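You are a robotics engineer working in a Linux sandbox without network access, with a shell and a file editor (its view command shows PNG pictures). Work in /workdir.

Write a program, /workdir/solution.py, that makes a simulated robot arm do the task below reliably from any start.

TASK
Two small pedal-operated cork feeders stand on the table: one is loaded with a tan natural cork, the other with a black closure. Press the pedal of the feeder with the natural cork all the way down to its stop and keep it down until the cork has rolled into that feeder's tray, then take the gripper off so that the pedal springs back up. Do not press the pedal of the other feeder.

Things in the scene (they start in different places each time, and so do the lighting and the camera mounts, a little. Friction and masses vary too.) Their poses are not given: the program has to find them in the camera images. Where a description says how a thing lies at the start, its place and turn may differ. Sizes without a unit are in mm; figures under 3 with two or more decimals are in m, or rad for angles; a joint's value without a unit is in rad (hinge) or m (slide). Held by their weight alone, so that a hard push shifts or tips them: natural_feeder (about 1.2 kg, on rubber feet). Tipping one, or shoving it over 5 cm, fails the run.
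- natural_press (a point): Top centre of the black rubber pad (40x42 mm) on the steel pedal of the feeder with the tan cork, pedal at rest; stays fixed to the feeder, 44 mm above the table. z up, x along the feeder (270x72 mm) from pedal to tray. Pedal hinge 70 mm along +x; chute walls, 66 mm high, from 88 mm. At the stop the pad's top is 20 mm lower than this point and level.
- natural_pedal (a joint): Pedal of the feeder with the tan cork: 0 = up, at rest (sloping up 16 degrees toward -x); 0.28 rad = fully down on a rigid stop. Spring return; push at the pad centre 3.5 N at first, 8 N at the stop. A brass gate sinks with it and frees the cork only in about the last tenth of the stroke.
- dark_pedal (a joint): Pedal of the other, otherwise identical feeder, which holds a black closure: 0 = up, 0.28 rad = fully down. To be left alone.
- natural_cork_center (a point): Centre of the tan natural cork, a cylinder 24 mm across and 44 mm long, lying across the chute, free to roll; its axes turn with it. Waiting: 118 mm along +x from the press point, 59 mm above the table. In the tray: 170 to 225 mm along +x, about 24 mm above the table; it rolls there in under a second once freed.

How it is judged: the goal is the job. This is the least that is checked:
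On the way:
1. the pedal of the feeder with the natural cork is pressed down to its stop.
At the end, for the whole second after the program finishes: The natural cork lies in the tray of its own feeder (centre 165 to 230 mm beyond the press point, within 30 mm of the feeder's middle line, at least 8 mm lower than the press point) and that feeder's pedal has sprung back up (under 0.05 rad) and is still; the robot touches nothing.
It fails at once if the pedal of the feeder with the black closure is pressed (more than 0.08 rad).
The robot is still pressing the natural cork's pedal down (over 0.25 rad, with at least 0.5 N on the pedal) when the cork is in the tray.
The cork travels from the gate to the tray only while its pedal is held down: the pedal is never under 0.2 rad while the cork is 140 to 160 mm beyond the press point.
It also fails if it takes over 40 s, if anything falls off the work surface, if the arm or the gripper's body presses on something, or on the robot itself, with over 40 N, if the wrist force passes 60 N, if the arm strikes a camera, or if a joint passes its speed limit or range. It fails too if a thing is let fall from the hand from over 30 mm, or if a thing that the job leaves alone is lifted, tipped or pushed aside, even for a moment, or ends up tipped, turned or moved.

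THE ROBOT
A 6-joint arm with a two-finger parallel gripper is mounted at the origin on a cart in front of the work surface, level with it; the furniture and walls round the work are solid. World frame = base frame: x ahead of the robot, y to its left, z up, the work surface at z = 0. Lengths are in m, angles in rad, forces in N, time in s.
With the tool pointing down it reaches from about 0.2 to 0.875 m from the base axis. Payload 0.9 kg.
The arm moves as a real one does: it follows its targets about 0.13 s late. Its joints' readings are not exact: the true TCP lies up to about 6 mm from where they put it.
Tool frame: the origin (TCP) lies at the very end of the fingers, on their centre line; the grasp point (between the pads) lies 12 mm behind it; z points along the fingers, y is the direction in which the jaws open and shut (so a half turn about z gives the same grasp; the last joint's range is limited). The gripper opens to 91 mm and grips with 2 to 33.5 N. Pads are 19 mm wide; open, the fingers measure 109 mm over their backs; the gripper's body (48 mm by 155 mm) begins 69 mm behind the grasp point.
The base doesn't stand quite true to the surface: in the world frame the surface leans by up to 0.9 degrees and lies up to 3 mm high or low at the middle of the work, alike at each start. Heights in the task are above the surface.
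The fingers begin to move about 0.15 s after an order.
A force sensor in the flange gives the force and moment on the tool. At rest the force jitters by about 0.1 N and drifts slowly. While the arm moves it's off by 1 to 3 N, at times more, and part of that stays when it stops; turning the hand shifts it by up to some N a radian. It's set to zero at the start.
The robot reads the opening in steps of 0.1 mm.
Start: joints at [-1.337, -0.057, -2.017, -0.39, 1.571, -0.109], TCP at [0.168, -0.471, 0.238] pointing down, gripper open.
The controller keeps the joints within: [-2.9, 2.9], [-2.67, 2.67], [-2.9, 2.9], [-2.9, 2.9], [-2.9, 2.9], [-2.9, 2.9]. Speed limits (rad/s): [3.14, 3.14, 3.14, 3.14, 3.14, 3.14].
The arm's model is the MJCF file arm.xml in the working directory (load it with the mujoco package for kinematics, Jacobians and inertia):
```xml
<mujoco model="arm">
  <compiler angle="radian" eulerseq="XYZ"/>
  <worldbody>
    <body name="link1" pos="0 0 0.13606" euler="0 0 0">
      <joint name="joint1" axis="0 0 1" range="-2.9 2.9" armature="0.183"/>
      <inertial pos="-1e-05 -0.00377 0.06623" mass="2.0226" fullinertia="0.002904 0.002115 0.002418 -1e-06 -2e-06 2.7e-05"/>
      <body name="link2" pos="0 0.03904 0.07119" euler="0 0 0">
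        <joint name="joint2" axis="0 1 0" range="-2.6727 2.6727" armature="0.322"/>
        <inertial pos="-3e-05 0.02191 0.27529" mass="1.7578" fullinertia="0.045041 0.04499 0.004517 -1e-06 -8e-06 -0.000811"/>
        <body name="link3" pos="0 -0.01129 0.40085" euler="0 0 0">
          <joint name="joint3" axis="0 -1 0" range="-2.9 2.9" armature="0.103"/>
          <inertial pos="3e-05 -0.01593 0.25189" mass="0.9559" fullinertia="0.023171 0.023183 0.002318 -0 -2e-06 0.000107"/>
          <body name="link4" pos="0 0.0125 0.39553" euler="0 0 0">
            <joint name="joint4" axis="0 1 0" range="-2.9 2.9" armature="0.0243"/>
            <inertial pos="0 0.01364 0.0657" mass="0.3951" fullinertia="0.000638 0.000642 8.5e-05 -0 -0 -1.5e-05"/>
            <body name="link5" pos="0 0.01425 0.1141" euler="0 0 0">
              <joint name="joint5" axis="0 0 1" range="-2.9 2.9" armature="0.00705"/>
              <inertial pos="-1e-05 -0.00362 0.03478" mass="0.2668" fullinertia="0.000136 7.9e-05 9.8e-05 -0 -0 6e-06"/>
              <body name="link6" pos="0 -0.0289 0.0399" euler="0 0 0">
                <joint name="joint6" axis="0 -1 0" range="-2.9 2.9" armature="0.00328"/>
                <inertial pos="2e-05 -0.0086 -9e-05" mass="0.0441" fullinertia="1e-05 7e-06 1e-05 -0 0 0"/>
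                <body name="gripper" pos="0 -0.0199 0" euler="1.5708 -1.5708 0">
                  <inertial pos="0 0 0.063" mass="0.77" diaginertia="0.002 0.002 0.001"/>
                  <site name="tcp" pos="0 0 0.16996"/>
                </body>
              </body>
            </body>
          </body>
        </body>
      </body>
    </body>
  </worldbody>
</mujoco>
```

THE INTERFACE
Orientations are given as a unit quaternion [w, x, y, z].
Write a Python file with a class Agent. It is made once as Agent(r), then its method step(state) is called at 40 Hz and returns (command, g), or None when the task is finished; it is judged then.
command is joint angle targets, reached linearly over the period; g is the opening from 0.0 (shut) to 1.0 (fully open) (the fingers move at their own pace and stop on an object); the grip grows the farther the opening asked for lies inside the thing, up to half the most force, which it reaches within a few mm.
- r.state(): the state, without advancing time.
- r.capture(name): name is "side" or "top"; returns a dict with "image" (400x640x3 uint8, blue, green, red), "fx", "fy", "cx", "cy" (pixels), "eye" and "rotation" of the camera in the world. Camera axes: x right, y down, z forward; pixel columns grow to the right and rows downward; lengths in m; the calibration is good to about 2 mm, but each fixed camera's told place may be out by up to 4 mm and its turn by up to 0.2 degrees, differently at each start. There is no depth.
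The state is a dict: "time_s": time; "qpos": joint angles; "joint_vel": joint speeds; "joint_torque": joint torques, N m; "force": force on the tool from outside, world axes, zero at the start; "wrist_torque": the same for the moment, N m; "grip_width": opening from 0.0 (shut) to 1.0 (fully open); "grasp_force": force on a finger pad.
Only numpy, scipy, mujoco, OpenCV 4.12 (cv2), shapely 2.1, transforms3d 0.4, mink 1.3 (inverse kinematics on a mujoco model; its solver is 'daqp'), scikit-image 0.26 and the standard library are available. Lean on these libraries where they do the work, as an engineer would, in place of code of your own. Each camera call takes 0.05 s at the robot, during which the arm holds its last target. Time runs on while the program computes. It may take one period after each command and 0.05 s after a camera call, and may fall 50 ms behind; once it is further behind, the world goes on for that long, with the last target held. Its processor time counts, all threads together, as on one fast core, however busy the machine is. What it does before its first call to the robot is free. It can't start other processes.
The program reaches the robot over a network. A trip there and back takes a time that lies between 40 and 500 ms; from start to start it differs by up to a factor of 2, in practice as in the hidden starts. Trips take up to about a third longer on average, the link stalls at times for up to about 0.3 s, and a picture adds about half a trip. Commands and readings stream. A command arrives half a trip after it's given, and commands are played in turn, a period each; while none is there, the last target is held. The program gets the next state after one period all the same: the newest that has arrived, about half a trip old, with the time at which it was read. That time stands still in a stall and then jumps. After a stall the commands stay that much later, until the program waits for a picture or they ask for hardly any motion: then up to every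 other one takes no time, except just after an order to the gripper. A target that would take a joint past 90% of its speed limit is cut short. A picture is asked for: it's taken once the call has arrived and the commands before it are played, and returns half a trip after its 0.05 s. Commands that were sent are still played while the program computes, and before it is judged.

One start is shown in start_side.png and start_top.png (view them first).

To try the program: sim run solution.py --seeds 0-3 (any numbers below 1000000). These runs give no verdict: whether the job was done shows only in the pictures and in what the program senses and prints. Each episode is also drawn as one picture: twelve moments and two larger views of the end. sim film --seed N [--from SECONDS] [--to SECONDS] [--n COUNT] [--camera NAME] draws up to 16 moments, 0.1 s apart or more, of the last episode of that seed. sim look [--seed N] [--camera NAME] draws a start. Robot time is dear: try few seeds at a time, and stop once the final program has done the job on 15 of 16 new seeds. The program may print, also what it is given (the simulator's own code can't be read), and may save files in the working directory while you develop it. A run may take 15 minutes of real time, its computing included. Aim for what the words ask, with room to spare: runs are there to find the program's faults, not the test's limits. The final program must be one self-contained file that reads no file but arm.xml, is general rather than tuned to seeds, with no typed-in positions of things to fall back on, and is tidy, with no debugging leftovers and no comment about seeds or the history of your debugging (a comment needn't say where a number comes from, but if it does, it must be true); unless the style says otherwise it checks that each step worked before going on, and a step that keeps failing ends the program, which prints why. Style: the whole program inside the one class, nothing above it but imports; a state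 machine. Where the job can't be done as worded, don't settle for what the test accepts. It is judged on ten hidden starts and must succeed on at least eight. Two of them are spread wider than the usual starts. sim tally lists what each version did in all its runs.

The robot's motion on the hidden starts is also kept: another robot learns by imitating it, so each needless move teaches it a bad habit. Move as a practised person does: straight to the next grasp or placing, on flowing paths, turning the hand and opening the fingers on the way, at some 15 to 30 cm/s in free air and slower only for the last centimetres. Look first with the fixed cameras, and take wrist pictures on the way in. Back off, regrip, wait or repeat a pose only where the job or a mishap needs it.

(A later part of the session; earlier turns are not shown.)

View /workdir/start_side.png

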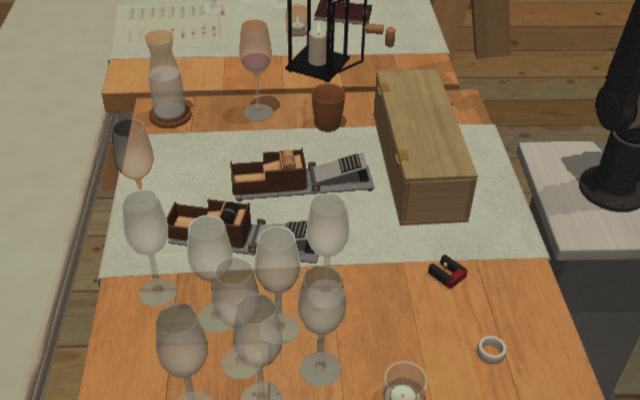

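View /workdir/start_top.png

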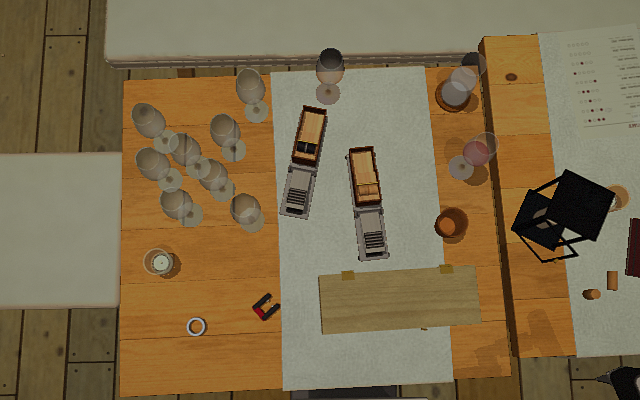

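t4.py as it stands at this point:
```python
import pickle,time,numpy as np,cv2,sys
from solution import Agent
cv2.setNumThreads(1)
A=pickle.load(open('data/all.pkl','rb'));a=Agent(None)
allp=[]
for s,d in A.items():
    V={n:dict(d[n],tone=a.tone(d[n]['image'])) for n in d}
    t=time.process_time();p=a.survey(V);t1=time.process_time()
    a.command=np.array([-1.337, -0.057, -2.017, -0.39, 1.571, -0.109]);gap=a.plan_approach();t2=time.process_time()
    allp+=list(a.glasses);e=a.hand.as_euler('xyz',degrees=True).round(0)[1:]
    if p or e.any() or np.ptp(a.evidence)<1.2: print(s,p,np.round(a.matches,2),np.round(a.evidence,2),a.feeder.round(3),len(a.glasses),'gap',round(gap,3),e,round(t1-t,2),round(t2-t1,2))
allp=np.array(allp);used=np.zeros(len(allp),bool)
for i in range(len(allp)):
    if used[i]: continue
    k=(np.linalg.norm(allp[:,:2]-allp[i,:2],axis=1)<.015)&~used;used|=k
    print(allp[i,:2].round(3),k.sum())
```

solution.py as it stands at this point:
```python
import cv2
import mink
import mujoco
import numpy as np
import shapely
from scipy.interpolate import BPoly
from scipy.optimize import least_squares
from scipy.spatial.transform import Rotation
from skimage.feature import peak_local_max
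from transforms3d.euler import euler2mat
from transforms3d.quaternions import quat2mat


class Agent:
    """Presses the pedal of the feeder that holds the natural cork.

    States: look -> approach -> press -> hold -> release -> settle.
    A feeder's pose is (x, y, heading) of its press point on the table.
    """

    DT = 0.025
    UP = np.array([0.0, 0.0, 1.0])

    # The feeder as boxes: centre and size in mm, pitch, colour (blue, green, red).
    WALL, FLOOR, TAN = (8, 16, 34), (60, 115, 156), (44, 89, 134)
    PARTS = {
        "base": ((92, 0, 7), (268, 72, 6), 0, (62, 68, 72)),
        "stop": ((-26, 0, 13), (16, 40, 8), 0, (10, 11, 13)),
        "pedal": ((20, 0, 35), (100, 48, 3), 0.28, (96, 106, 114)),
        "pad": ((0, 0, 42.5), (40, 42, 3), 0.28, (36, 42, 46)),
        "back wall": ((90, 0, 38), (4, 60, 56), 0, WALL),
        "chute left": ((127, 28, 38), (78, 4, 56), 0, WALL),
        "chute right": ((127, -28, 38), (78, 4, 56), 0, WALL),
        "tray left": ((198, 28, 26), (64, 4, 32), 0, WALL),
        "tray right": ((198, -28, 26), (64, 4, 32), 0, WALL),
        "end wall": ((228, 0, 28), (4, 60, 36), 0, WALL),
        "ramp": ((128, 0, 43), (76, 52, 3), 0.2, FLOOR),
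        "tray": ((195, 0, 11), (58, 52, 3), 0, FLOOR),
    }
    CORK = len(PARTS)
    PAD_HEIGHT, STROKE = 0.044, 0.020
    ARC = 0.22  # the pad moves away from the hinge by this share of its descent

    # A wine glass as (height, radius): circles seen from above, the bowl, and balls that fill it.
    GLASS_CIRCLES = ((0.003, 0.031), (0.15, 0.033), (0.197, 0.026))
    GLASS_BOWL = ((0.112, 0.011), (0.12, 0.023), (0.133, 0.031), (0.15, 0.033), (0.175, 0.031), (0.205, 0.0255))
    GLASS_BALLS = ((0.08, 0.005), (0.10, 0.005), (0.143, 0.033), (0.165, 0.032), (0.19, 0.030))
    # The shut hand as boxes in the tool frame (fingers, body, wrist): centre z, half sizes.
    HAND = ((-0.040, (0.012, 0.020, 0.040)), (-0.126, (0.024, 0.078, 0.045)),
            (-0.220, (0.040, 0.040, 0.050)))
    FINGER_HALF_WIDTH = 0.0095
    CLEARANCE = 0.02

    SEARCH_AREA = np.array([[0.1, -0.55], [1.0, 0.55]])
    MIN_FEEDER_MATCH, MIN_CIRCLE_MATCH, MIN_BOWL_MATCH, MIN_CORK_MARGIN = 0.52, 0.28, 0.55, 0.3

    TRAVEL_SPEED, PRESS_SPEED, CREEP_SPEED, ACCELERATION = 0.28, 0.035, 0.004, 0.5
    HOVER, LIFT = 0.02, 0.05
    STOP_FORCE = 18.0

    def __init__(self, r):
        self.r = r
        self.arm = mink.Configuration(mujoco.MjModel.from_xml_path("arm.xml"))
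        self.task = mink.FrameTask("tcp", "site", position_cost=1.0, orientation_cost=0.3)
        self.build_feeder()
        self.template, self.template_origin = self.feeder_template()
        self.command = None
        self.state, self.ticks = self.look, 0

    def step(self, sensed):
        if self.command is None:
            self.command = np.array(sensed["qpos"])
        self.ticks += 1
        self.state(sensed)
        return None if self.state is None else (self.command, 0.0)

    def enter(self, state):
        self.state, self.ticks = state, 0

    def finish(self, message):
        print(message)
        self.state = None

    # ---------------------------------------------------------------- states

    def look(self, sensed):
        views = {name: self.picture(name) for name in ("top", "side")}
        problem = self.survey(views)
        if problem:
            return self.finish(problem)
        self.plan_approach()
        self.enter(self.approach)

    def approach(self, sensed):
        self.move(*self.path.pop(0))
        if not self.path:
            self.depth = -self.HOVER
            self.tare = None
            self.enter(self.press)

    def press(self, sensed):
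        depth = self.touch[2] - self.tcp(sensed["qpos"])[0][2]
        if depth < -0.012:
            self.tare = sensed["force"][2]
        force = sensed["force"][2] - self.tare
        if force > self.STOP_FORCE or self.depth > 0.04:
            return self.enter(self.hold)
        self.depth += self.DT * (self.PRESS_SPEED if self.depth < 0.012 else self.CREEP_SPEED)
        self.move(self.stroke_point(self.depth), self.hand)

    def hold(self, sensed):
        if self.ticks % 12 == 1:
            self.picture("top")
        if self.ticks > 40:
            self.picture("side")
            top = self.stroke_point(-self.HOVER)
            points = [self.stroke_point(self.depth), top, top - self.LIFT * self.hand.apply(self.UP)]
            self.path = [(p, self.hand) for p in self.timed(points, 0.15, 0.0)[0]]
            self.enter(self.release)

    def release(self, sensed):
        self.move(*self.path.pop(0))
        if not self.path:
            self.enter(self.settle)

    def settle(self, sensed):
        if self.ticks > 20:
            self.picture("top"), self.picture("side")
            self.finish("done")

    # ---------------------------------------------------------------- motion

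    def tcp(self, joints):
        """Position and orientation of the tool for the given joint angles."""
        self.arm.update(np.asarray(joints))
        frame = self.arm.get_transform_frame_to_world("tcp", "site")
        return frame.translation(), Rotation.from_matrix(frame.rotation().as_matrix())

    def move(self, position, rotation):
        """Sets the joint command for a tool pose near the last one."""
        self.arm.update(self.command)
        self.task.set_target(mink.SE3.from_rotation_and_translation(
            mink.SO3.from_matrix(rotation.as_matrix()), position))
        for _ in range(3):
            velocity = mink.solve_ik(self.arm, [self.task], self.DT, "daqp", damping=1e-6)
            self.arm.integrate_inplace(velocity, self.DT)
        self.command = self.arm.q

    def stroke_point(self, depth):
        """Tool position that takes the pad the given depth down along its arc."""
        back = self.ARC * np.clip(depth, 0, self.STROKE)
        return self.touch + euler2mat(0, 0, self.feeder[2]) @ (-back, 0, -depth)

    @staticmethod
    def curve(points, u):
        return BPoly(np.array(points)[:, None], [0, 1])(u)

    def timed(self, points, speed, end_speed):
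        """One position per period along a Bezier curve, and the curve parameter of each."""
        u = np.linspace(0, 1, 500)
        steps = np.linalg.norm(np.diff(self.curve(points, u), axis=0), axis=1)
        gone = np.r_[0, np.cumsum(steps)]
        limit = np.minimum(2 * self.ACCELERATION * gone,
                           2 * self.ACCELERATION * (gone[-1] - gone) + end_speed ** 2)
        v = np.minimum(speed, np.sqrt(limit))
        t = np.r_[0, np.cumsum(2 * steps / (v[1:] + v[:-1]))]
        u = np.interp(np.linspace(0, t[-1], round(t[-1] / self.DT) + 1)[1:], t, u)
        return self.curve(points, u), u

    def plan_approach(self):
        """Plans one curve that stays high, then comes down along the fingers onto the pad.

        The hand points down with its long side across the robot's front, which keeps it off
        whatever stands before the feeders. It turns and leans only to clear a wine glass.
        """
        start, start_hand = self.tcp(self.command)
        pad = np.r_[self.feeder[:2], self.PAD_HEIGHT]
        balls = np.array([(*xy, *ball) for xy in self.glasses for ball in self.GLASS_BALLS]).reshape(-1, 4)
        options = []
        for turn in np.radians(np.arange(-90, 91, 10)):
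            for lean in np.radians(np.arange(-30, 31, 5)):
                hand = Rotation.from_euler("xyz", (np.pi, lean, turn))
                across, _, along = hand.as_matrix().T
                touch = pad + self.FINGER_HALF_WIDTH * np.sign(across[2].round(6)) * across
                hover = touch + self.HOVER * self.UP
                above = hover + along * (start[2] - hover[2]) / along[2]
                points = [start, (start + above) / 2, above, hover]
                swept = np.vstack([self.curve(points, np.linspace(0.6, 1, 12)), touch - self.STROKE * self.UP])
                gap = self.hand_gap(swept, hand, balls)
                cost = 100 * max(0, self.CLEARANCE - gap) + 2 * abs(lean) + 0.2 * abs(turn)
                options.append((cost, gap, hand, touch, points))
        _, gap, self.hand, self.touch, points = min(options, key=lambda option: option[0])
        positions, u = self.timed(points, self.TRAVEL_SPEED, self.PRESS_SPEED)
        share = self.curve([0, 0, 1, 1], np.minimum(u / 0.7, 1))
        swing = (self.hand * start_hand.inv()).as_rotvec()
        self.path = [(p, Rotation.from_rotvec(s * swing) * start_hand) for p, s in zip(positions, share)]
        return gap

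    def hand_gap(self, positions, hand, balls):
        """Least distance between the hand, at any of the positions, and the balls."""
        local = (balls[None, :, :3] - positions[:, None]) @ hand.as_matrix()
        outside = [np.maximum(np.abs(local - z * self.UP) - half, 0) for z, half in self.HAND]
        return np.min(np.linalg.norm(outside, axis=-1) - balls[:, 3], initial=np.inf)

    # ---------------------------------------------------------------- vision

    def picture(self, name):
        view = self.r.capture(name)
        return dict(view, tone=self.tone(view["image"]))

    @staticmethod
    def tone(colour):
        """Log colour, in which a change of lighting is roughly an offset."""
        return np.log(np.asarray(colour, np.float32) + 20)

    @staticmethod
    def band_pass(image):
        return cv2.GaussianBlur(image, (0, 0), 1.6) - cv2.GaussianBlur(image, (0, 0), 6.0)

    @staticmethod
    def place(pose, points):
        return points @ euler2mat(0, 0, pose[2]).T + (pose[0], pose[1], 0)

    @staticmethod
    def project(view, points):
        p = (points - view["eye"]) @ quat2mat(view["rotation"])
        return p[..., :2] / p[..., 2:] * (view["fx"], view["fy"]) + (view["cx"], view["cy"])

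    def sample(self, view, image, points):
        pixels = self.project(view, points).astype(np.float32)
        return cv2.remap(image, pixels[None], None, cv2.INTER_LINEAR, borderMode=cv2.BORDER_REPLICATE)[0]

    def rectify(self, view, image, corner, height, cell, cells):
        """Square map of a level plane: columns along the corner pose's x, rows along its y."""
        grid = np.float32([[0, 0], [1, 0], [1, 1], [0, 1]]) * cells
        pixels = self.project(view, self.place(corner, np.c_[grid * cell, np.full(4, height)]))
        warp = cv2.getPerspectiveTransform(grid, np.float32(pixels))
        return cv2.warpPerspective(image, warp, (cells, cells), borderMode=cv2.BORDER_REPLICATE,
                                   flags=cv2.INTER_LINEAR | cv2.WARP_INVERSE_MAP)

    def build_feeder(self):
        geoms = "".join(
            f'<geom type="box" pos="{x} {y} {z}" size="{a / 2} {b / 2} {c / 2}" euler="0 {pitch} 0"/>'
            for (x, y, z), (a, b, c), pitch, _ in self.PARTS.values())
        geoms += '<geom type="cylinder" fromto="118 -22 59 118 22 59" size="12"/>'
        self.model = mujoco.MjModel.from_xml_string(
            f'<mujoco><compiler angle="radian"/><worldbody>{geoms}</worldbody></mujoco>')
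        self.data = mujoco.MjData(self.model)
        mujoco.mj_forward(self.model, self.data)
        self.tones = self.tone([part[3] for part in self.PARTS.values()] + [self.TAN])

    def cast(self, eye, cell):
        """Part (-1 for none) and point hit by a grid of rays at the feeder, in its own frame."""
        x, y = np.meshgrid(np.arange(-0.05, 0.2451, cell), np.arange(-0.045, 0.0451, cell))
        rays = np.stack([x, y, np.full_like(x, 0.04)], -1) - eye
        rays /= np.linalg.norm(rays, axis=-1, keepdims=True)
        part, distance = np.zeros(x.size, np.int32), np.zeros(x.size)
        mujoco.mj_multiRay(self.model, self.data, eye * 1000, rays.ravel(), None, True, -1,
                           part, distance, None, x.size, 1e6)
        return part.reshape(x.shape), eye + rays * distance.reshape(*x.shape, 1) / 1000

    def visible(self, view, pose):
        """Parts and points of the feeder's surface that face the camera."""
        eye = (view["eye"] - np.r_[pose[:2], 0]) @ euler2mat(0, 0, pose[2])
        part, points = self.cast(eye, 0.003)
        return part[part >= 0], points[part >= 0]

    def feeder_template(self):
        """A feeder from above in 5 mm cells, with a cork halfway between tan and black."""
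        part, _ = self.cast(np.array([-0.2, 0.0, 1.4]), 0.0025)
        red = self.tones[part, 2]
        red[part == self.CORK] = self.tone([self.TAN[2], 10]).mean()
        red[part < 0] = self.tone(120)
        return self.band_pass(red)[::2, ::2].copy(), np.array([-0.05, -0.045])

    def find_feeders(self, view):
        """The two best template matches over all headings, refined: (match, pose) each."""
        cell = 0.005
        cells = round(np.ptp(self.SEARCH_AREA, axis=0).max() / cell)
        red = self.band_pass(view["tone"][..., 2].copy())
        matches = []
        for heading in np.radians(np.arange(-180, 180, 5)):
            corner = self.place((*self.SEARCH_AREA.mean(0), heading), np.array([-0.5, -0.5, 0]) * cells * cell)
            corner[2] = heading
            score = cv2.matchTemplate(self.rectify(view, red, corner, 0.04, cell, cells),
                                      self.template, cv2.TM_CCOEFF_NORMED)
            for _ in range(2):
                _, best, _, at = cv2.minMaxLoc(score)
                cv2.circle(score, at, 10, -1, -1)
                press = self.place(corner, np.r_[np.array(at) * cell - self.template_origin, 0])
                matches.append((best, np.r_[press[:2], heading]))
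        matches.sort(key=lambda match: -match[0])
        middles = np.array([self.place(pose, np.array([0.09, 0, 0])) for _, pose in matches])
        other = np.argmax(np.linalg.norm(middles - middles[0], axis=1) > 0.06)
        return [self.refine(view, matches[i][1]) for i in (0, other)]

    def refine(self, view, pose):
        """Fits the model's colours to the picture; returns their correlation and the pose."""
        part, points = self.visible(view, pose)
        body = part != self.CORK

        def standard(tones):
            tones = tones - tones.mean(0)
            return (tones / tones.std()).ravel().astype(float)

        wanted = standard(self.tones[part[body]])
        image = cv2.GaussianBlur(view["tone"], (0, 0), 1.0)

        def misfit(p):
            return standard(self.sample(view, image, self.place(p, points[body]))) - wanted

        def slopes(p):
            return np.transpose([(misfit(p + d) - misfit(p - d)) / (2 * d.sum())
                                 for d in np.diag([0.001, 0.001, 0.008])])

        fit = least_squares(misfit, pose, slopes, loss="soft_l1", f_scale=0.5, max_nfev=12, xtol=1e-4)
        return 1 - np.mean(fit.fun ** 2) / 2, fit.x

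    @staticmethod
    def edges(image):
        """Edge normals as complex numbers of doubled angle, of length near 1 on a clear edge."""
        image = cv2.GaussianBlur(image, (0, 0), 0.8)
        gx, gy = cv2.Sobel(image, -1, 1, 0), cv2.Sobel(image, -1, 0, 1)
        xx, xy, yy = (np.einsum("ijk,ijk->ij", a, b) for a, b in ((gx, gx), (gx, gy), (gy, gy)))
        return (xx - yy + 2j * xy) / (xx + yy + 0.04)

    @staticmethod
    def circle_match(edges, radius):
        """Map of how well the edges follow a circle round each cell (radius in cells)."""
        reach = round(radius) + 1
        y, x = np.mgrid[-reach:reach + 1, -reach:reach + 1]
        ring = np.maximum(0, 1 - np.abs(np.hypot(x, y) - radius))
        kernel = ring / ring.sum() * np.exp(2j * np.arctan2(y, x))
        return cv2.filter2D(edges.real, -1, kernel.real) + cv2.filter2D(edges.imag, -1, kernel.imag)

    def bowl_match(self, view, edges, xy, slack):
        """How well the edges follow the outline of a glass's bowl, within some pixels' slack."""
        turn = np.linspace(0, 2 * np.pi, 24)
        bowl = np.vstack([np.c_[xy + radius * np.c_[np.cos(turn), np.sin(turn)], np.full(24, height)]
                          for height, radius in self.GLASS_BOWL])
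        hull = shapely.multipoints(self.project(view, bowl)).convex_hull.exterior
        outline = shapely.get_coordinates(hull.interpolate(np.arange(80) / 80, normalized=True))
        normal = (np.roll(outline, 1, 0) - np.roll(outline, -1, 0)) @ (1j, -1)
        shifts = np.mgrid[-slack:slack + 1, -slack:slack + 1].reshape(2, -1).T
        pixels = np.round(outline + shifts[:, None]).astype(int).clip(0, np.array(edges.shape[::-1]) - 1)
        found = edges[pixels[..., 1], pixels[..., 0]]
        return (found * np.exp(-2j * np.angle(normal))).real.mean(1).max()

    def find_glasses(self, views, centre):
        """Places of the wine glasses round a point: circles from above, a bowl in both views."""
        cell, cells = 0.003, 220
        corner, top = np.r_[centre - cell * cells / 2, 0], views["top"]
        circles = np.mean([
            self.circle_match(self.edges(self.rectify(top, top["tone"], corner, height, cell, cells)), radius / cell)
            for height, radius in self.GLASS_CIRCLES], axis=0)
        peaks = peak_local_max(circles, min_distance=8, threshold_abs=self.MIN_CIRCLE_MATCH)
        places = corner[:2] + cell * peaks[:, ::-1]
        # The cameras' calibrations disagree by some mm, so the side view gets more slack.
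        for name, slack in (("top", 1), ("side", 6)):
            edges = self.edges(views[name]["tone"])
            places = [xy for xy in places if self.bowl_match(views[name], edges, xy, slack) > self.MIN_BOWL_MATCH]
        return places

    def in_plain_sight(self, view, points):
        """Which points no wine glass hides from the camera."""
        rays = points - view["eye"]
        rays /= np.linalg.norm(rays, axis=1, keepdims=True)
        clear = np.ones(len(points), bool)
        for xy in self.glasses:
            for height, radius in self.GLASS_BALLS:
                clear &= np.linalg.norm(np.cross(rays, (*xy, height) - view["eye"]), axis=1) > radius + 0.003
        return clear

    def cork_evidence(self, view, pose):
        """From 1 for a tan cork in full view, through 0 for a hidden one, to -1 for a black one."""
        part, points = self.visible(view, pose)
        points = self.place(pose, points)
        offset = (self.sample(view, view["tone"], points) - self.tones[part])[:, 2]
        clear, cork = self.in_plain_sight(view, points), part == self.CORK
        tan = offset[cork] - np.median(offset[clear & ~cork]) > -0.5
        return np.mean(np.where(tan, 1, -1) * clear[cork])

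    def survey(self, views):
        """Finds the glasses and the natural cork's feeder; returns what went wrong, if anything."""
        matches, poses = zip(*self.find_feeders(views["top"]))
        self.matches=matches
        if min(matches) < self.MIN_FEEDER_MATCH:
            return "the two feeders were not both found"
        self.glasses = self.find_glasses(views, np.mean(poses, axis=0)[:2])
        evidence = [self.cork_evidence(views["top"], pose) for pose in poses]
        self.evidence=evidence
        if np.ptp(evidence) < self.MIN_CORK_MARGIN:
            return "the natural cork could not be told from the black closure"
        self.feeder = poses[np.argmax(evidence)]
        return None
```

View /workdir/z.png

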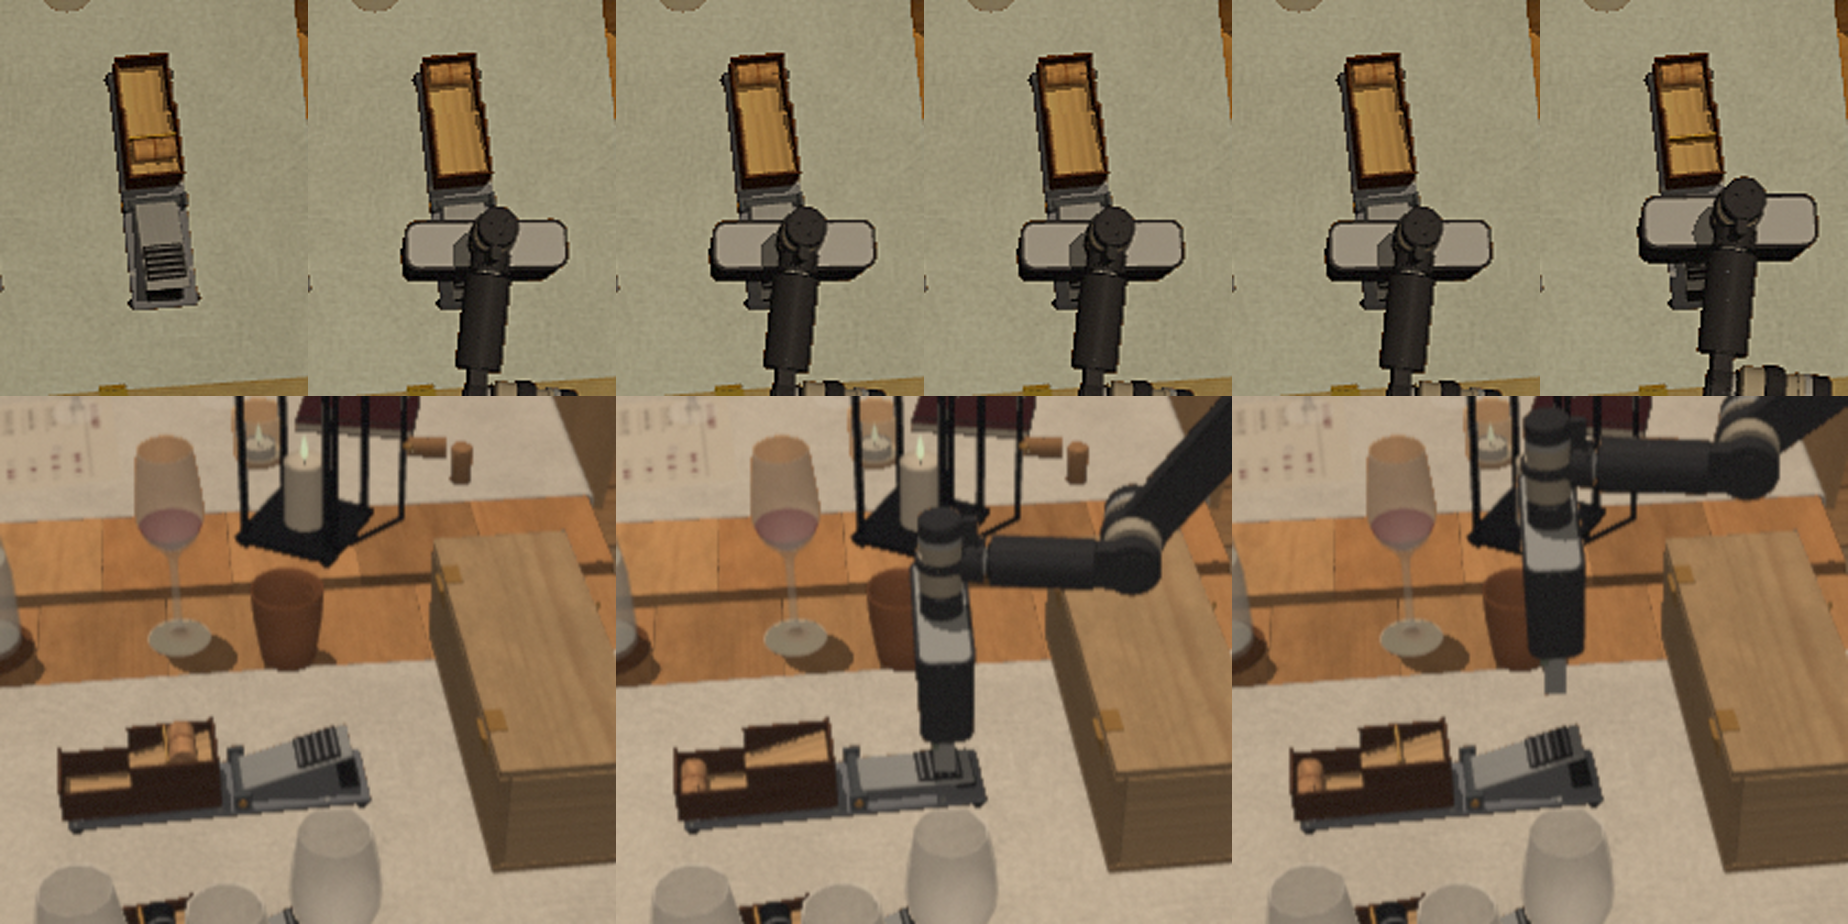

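```bash
cd /workdir; python - <<'E'
s=open('solution.py').read()
a=s.index('    def approach');b=s.index('    # ---------------------------------------------------------------- motion')
s=s[:a]+'''    def approach(self, sensed):
        self.move(*self.path.pop(0))
        if np.linalg.norm(sensed["force"]) > self.KNOCK_FORCE:
            self.finish("stopped: the hand met something on the way to the pedal")
        elif not self.path:
            self.depth = self.free_depth = -self.HOVER
            self.free_forces = [sensed["force"][2]]
            self.enter(self.press)

    def press(self, sensed):
        """Goes briskly through the stroke that must follow the first touch, then feels for the stop."""
        reached = self.reached_depth(sensed)
        if reached < -self.HOVER:
            self.free_forces.append(sensed["force"][2])
        push = self.push(sensed)
        if push < self.TOUCH_FORCE:
            self.free_depth = reached
        if push > self.STOP_FORCE:
            return self.enter(self.hold)
        if reached > self.STROKE + self.HEIGHT_DOUBT:
            return self.lift_off("the pedal's stop was not found")
        left = min(self.free_depth, 0.003) + self.STROKE - self.depth
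        speed = np.clip(left / 0.12, self.FEEL_SPEED, self.PRESS_SPEED)
        # Running only a little ahead of the readings bounds the force, however late they come.
        if left < 0 and self.depth - reached > self.MAX_LEAD:
            speed = self.FEEL_SPEED / 4
        self.depth += speed * self.DT
        self.move(self.stroke_point(self.depth), self.hand)

    def hold(self, sensed):
        if self.ticks == 10:
            self.picture("top")
            self.picture("side")
            self.lift_off(None)

    def lift_off(self, problem):
        self.problem = problem
        points = [self.stroke_point(d) for d in (self.depth, -self.KNEE, -self.KNEE, -self.LIFT)]
        self.path = [(p, self.hand) for p in self.timed(points, self.LIFT_SPEED, 0.0)[0]]
        self.enter(self.release)

    def release(self, sensed):
        self.move(*self.path.pop(0))
        if not self.path:
            self.enter(self.settle)

    def settle(self, sensed):
        self.picture("side"), self.picture("top")
        self.finish("done")

'''+s[b:]
a=s.index('    def stroke_point');b=s.index('    @staticmethod\n    def curve')
s=s[:a]+'''    def reached_depth(self, sensed):
        return self.touch[2] - self.tcp(sensed["qpos"])[0][2]

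    def push(self, sensed):
        """Upward force on the fingers, less what the sensor read just above the pad."""
        return sensed["force"][2] - np.median(self.free_forces[-10:])

    def stroke_point(self, depth):
        """Tool position at a depth below the pad: in along the fingers, then down the pad's arc."""
        arc = euler2mat(0, 0, self.feeder[2]) @ (-self.ARC, 0, -1)
        along = self.hand.apply(self.UP)
        return self.touch + max(depth, -self.KNEE) * arc - min(depth + self.KNEE, 0) * along / along[2]

'''+s[b:]
a=s.index('    def plan_approach');b=s.index('    # ---------------------------------------------------------------- vision')
s=s[:a]+'''    def aim(self, turn, lean, start):
        """Sets the hand's turn and its lean about its long side; returns the curve to the pad."""
        self.hand = Rotation.from_euler("xyz", (np.pi, lean, turn))
        across = self.hand.apply((1, 0, 0))
        # A leaning finger meets the pad with its lower edge.
        self.touch = np.r_[self.feeder[:2], self.PAD_HEIGHT] - self.FINGER_HALF_WIDTH * np.sign(lean) * across
        above = self.stroke_point(self.PAD_HEIGHT - start[2])
        return [start, (start + above) / 2, above, self.stroke_point(-self.HOVER)]

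    def clearance(self, points):
        """Least room, on the way in, between hand and glasses and beneath the wrist."""
        bottom = self.stroke_point(self.STROKE)
        swept = np.vstack([self.curve(points, np.linspace(0.6, 1, 12)), self.touch, bottom])
        balls = np.reshape([(*xy, *ball) for xy in self.glasses for ball in self.GLASS_BALLS], (-1, 4))
        local = (balls[:, :3] - swept[:, None]) @ self.hand.as_matrix()
        outside = [np.maximum(np.abs(local - z * self.UP) - half, 0) for z, half in self.HAND]
        to_glasses = np.min(np.linalg.norm(outside, axis=-1) - balls[:, 3], initial=np.inf)
        along = self.hand.apply(self.UP)
        link = np.cross(along, np.cross(self.UP, bottom))
        wrist = bottom - self.HAND_LENGTH * along - self.WRIST_LINK * link / np.linalg.norm(link)
        return min(to_glasses, wrist[2] - self.WRIST_FLOOR)

    def plan_approach(self):
        """Plans one curve that stays high, then comes down along the fingers; returns its clearance.

        The hand points down with its long side across the robot's front, which keeps it off
        whatever stands before the feeders. It turns and leans only to clear a wine glass.
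        """
        start, start_hand = self.tcp(self.command)

        def cost(turn_lean):
            room = self.clearance(self.aim(*turn_lean, start))
            return 100 * max(0, self.CLEARANCE - room) + np.abs(turn_lean) @ (0.2, 2.0)

        options = [(0, 0)]
        if cost(options[0]) > 0:
            options = np.radians([(turn, lean) for turn in range(-90, 91, 10) for lean in range(-36, 37, 4)])
        points = self.aim(*min(options, key=cost), start)
        positions, u = self.timed(points, self.TRAVEL_SPEED, self.PRESS_SPEED)
        share = self.curve([0, 0, 1, 1], np.minimum(u / 0.6, 1))
        swing = (self.hand * start_hand.inv()).as_rotvec()
        self.path = [(p, Rotation.from_rotvec(s * swing) * start_hand) for p, s in zip(positions, share)]
        return self.clearance(points)

'''+s[b:]
a=s.index('    TRAVEL_SPEED');b=s.index('    def __init__')
s=s[:a]+'''    TRAVEL_SPEED, LIFT_SPEED, PRESS_SPEED, FEEL_SPEED, ACCELERATION = 0.28, 0.15, 0.045, 0.008, 0.5
    # Heights above the pad: where the press begins, where it joins the arc, where the hand ends.
    HOVER, KNEE, LIFT = 0.02, 0.008, 0.05
    HEIGHT_DOUBT, MAX_LEAD = 0.012, 0.004
    TOUCH_FORCE, STOP_FORCE, KNOCK_FORCE = 2.0, 13.0, 20.0

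'''+s[b:]
s=s.replace('''    CLEARANCE = 0.02
''','''    # Joint 4 lies this far behind the TCP and across; below the floor height it could meet low things.
    HAND_LENGTH, WRIST_LINK, WRIST_FLOOR = 0.219, 0.154, 0.145
    CLEARANCE = 0.02
''').replace('ARC = 0.22','ARC = 0.25')
open('solution.py','w').write(s)
E
python - <<'E'
s=open('/workdir/t4.py').read()
s=s.replace("    if p or e.any()","""    if e.any():
        for P,R in a.path: a.move(P,R)
        for dd in np.linspace(-.02,.02,10): a.move(a.stroke_point(dd),a.hand)
        a.arm.update(a.command);print('   wrist',a.arm.data.xpos[4].round(3),'q',a.command.round(2),'edge',(a.touch-np.r_[a.feeder[:2],.044]).round(4))
    if p or e.any()""")
open('/workdir/t4.py','w').write(s)
E
OMP_NUM_THREADS=1 python t4.py
```

```text
   wrist [0.379 0.107 0.243] q [ 0.17  0.44 -2.11 -0.97  1.57 -0.35] edge [0. 0. 0.]
0 None [0.82 0.82] [-0.91  0.72] [ 0.533  0.146 -0.347] 5 gap 0.026 [ 0. 30.] 0.31 0.17
   wrist [0.361 0.092 0.184] q [ 0.14  0.56 -2.17 -1.41  2.   -1.03] edge [0.0029 0.0079 0.0045]
2 None [0.79 0.84] [-0.84  0.9 ] [ 0.544  0.215 -0.32 ] 5 gap 0.022 [-28.  70.] 0.34 0.15
   wrist [0.411 0.109 0.243] q [ 0.16  0.49 -2.02 -0.94  1.57  1.04] edge [0. 0. 0.]
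15 None [0.84 0.84] [-0.94  0.58] [ 0.565  0.147 -0.33 ] 3 gap 0.021 [  0. -50.] 0.47 0.14
   wrist [0.322 0.174 0.195] q [ 0.38  0.52 -2.19 -1.41  1.51  0.2 ] edge [0.009  0.0016 0.0026]
21 None [0.82 0.83] [-0.88  0.73] [ 0.51   0.25  -0.307] 3 gap 0.019 [-16.  10.] 0.4 0.14
   wrist [0.385 0.101 0.206] q [ 0.16  0.53 -2.1  -1.24  1.87 -1.04] edge [0.0031 0.0084 0.0032]
26 None [0.81 0.84] [-0.87  0.91] [ 0.56   0.201 -0.032] 3 gap 0.022 [-20.  70.] 0.28 0.14
   wrist [0.303 0.211 0.17 ] q [ 0.5   0.59 -2.18 -1.54  1.21  0.79] edge [ 0.0079 -0.0029  0.0045]
28 None [0.87 0.83] [-0.92  0.7 ] [ 0.518  0.259 -0.338] 3 gap 0.021 [-28. -20.] 0.28 0.14
   wrist [0.338 0.18  0.233] q [ 0.38  0.44 -2.14 -1.08  1.54  0.38] edge [0.0095 0.     0.0007]
34 None [0.82 0.78] [-0.92  0.28] [ 0.486  0.251 -0.057] 4 gap 0.019 [-4.  0.] 0.28 0.16
   wrist [0.345 0.127 0.243] q [ 0.24  0.39 -2.18 -1.01  1.57  0.07] edge [0. 0. 0.]
36 None [0.84 0.83] [-0.98  0.73] [ 0.496  0.177 -0.17 ] 3 gap 0.025 [ 0. 10.] 0.29 0.14
   wrist [0.334 0.118 0.171] q [ 0.23  0.58 -2.22 -1.6   1.76 -0.44] edge [0.0066 0.0056 0.0039]
38 None [0.83 0.84] [-0.98  0.76] [ 0.537  0.216 -0.077] 5 gap 0.022 [-24.  40.] 0.28 0.15
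   wrist [0.358 0.111 0.243] q [ 0.19  0.41 -2.16 -1.    1.57 -0.16] edge [0. 0. 0.]
42 None [0.8  0.81] [-0.83  0.63] [ 0.512  0.154 -0.04 ] 3 gap 0.03 [ 0. 20.] 0.32 0.14
   wrist [0.405 0.107 0.222] q [ 0.16  0.53 -2.04 -1.09  1.83 -1.22] edge [0.0016 0.009  0.0026]
47 None [0.83 0.86] [-0.9   0.84] [ 0.568  0.195 -0.31 ] 3 gap 0.02 [-16.  80.] 0.33 0.14
   wrist [0.346 0.112 0.243] q [ 0.2   0.39 -2.2  -1.01  1.57  0.03] edge [0. 0. 0.]
56 None [0.81 0.81] [-0.79  0.98] [ 0.499  0.157 -0.022] 3 gap 0.027 [ 0. 10.] 0.33 0.14
   wrist [0.322 0.168 0.21 ] q [ 0.37  0.48 -2.2  -1.3   1.5   0.36] edge [0.0093 0.     0.002 ]
57 None [0.83 0.85] [-0.97  0.92] [ 0.499  0.234 -0.202] 3 gap 0.021 [-12.   0.] 0.29 0.13
   wrist [0.32  0.228 0.168] q [ 0.52  0.63 -2.11 -1.47  1.1   0.97] edge [ 0.007 -0.004  0.005]
68 None [0.69 0.76] [-0.96  0.47] [ 0.539  0.259 -0.077] 5 gap 0.011 [-32. -30.] 0.33 0.15
   wrist [0.335 0.15  0.221] q [ 0.31  0.45 -2.19 -1.21  1.55  0.14] edge [0.0093 0.0016 0.0013]
71 None [0.78 0.82] [-0.97  0.7 ] [ 0.502  0.214 -0.067] 3 gap 0.02 [-8. 10.] 0.36 0.14
[0.567 0.256] 74
[0.75  0.304] 61
[ 0.699 -0.263] 38
[0.846 0.247] 38
[0.648 0.334] 37
[0.584 0.405] 11
[0.899 0.064] 2
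```

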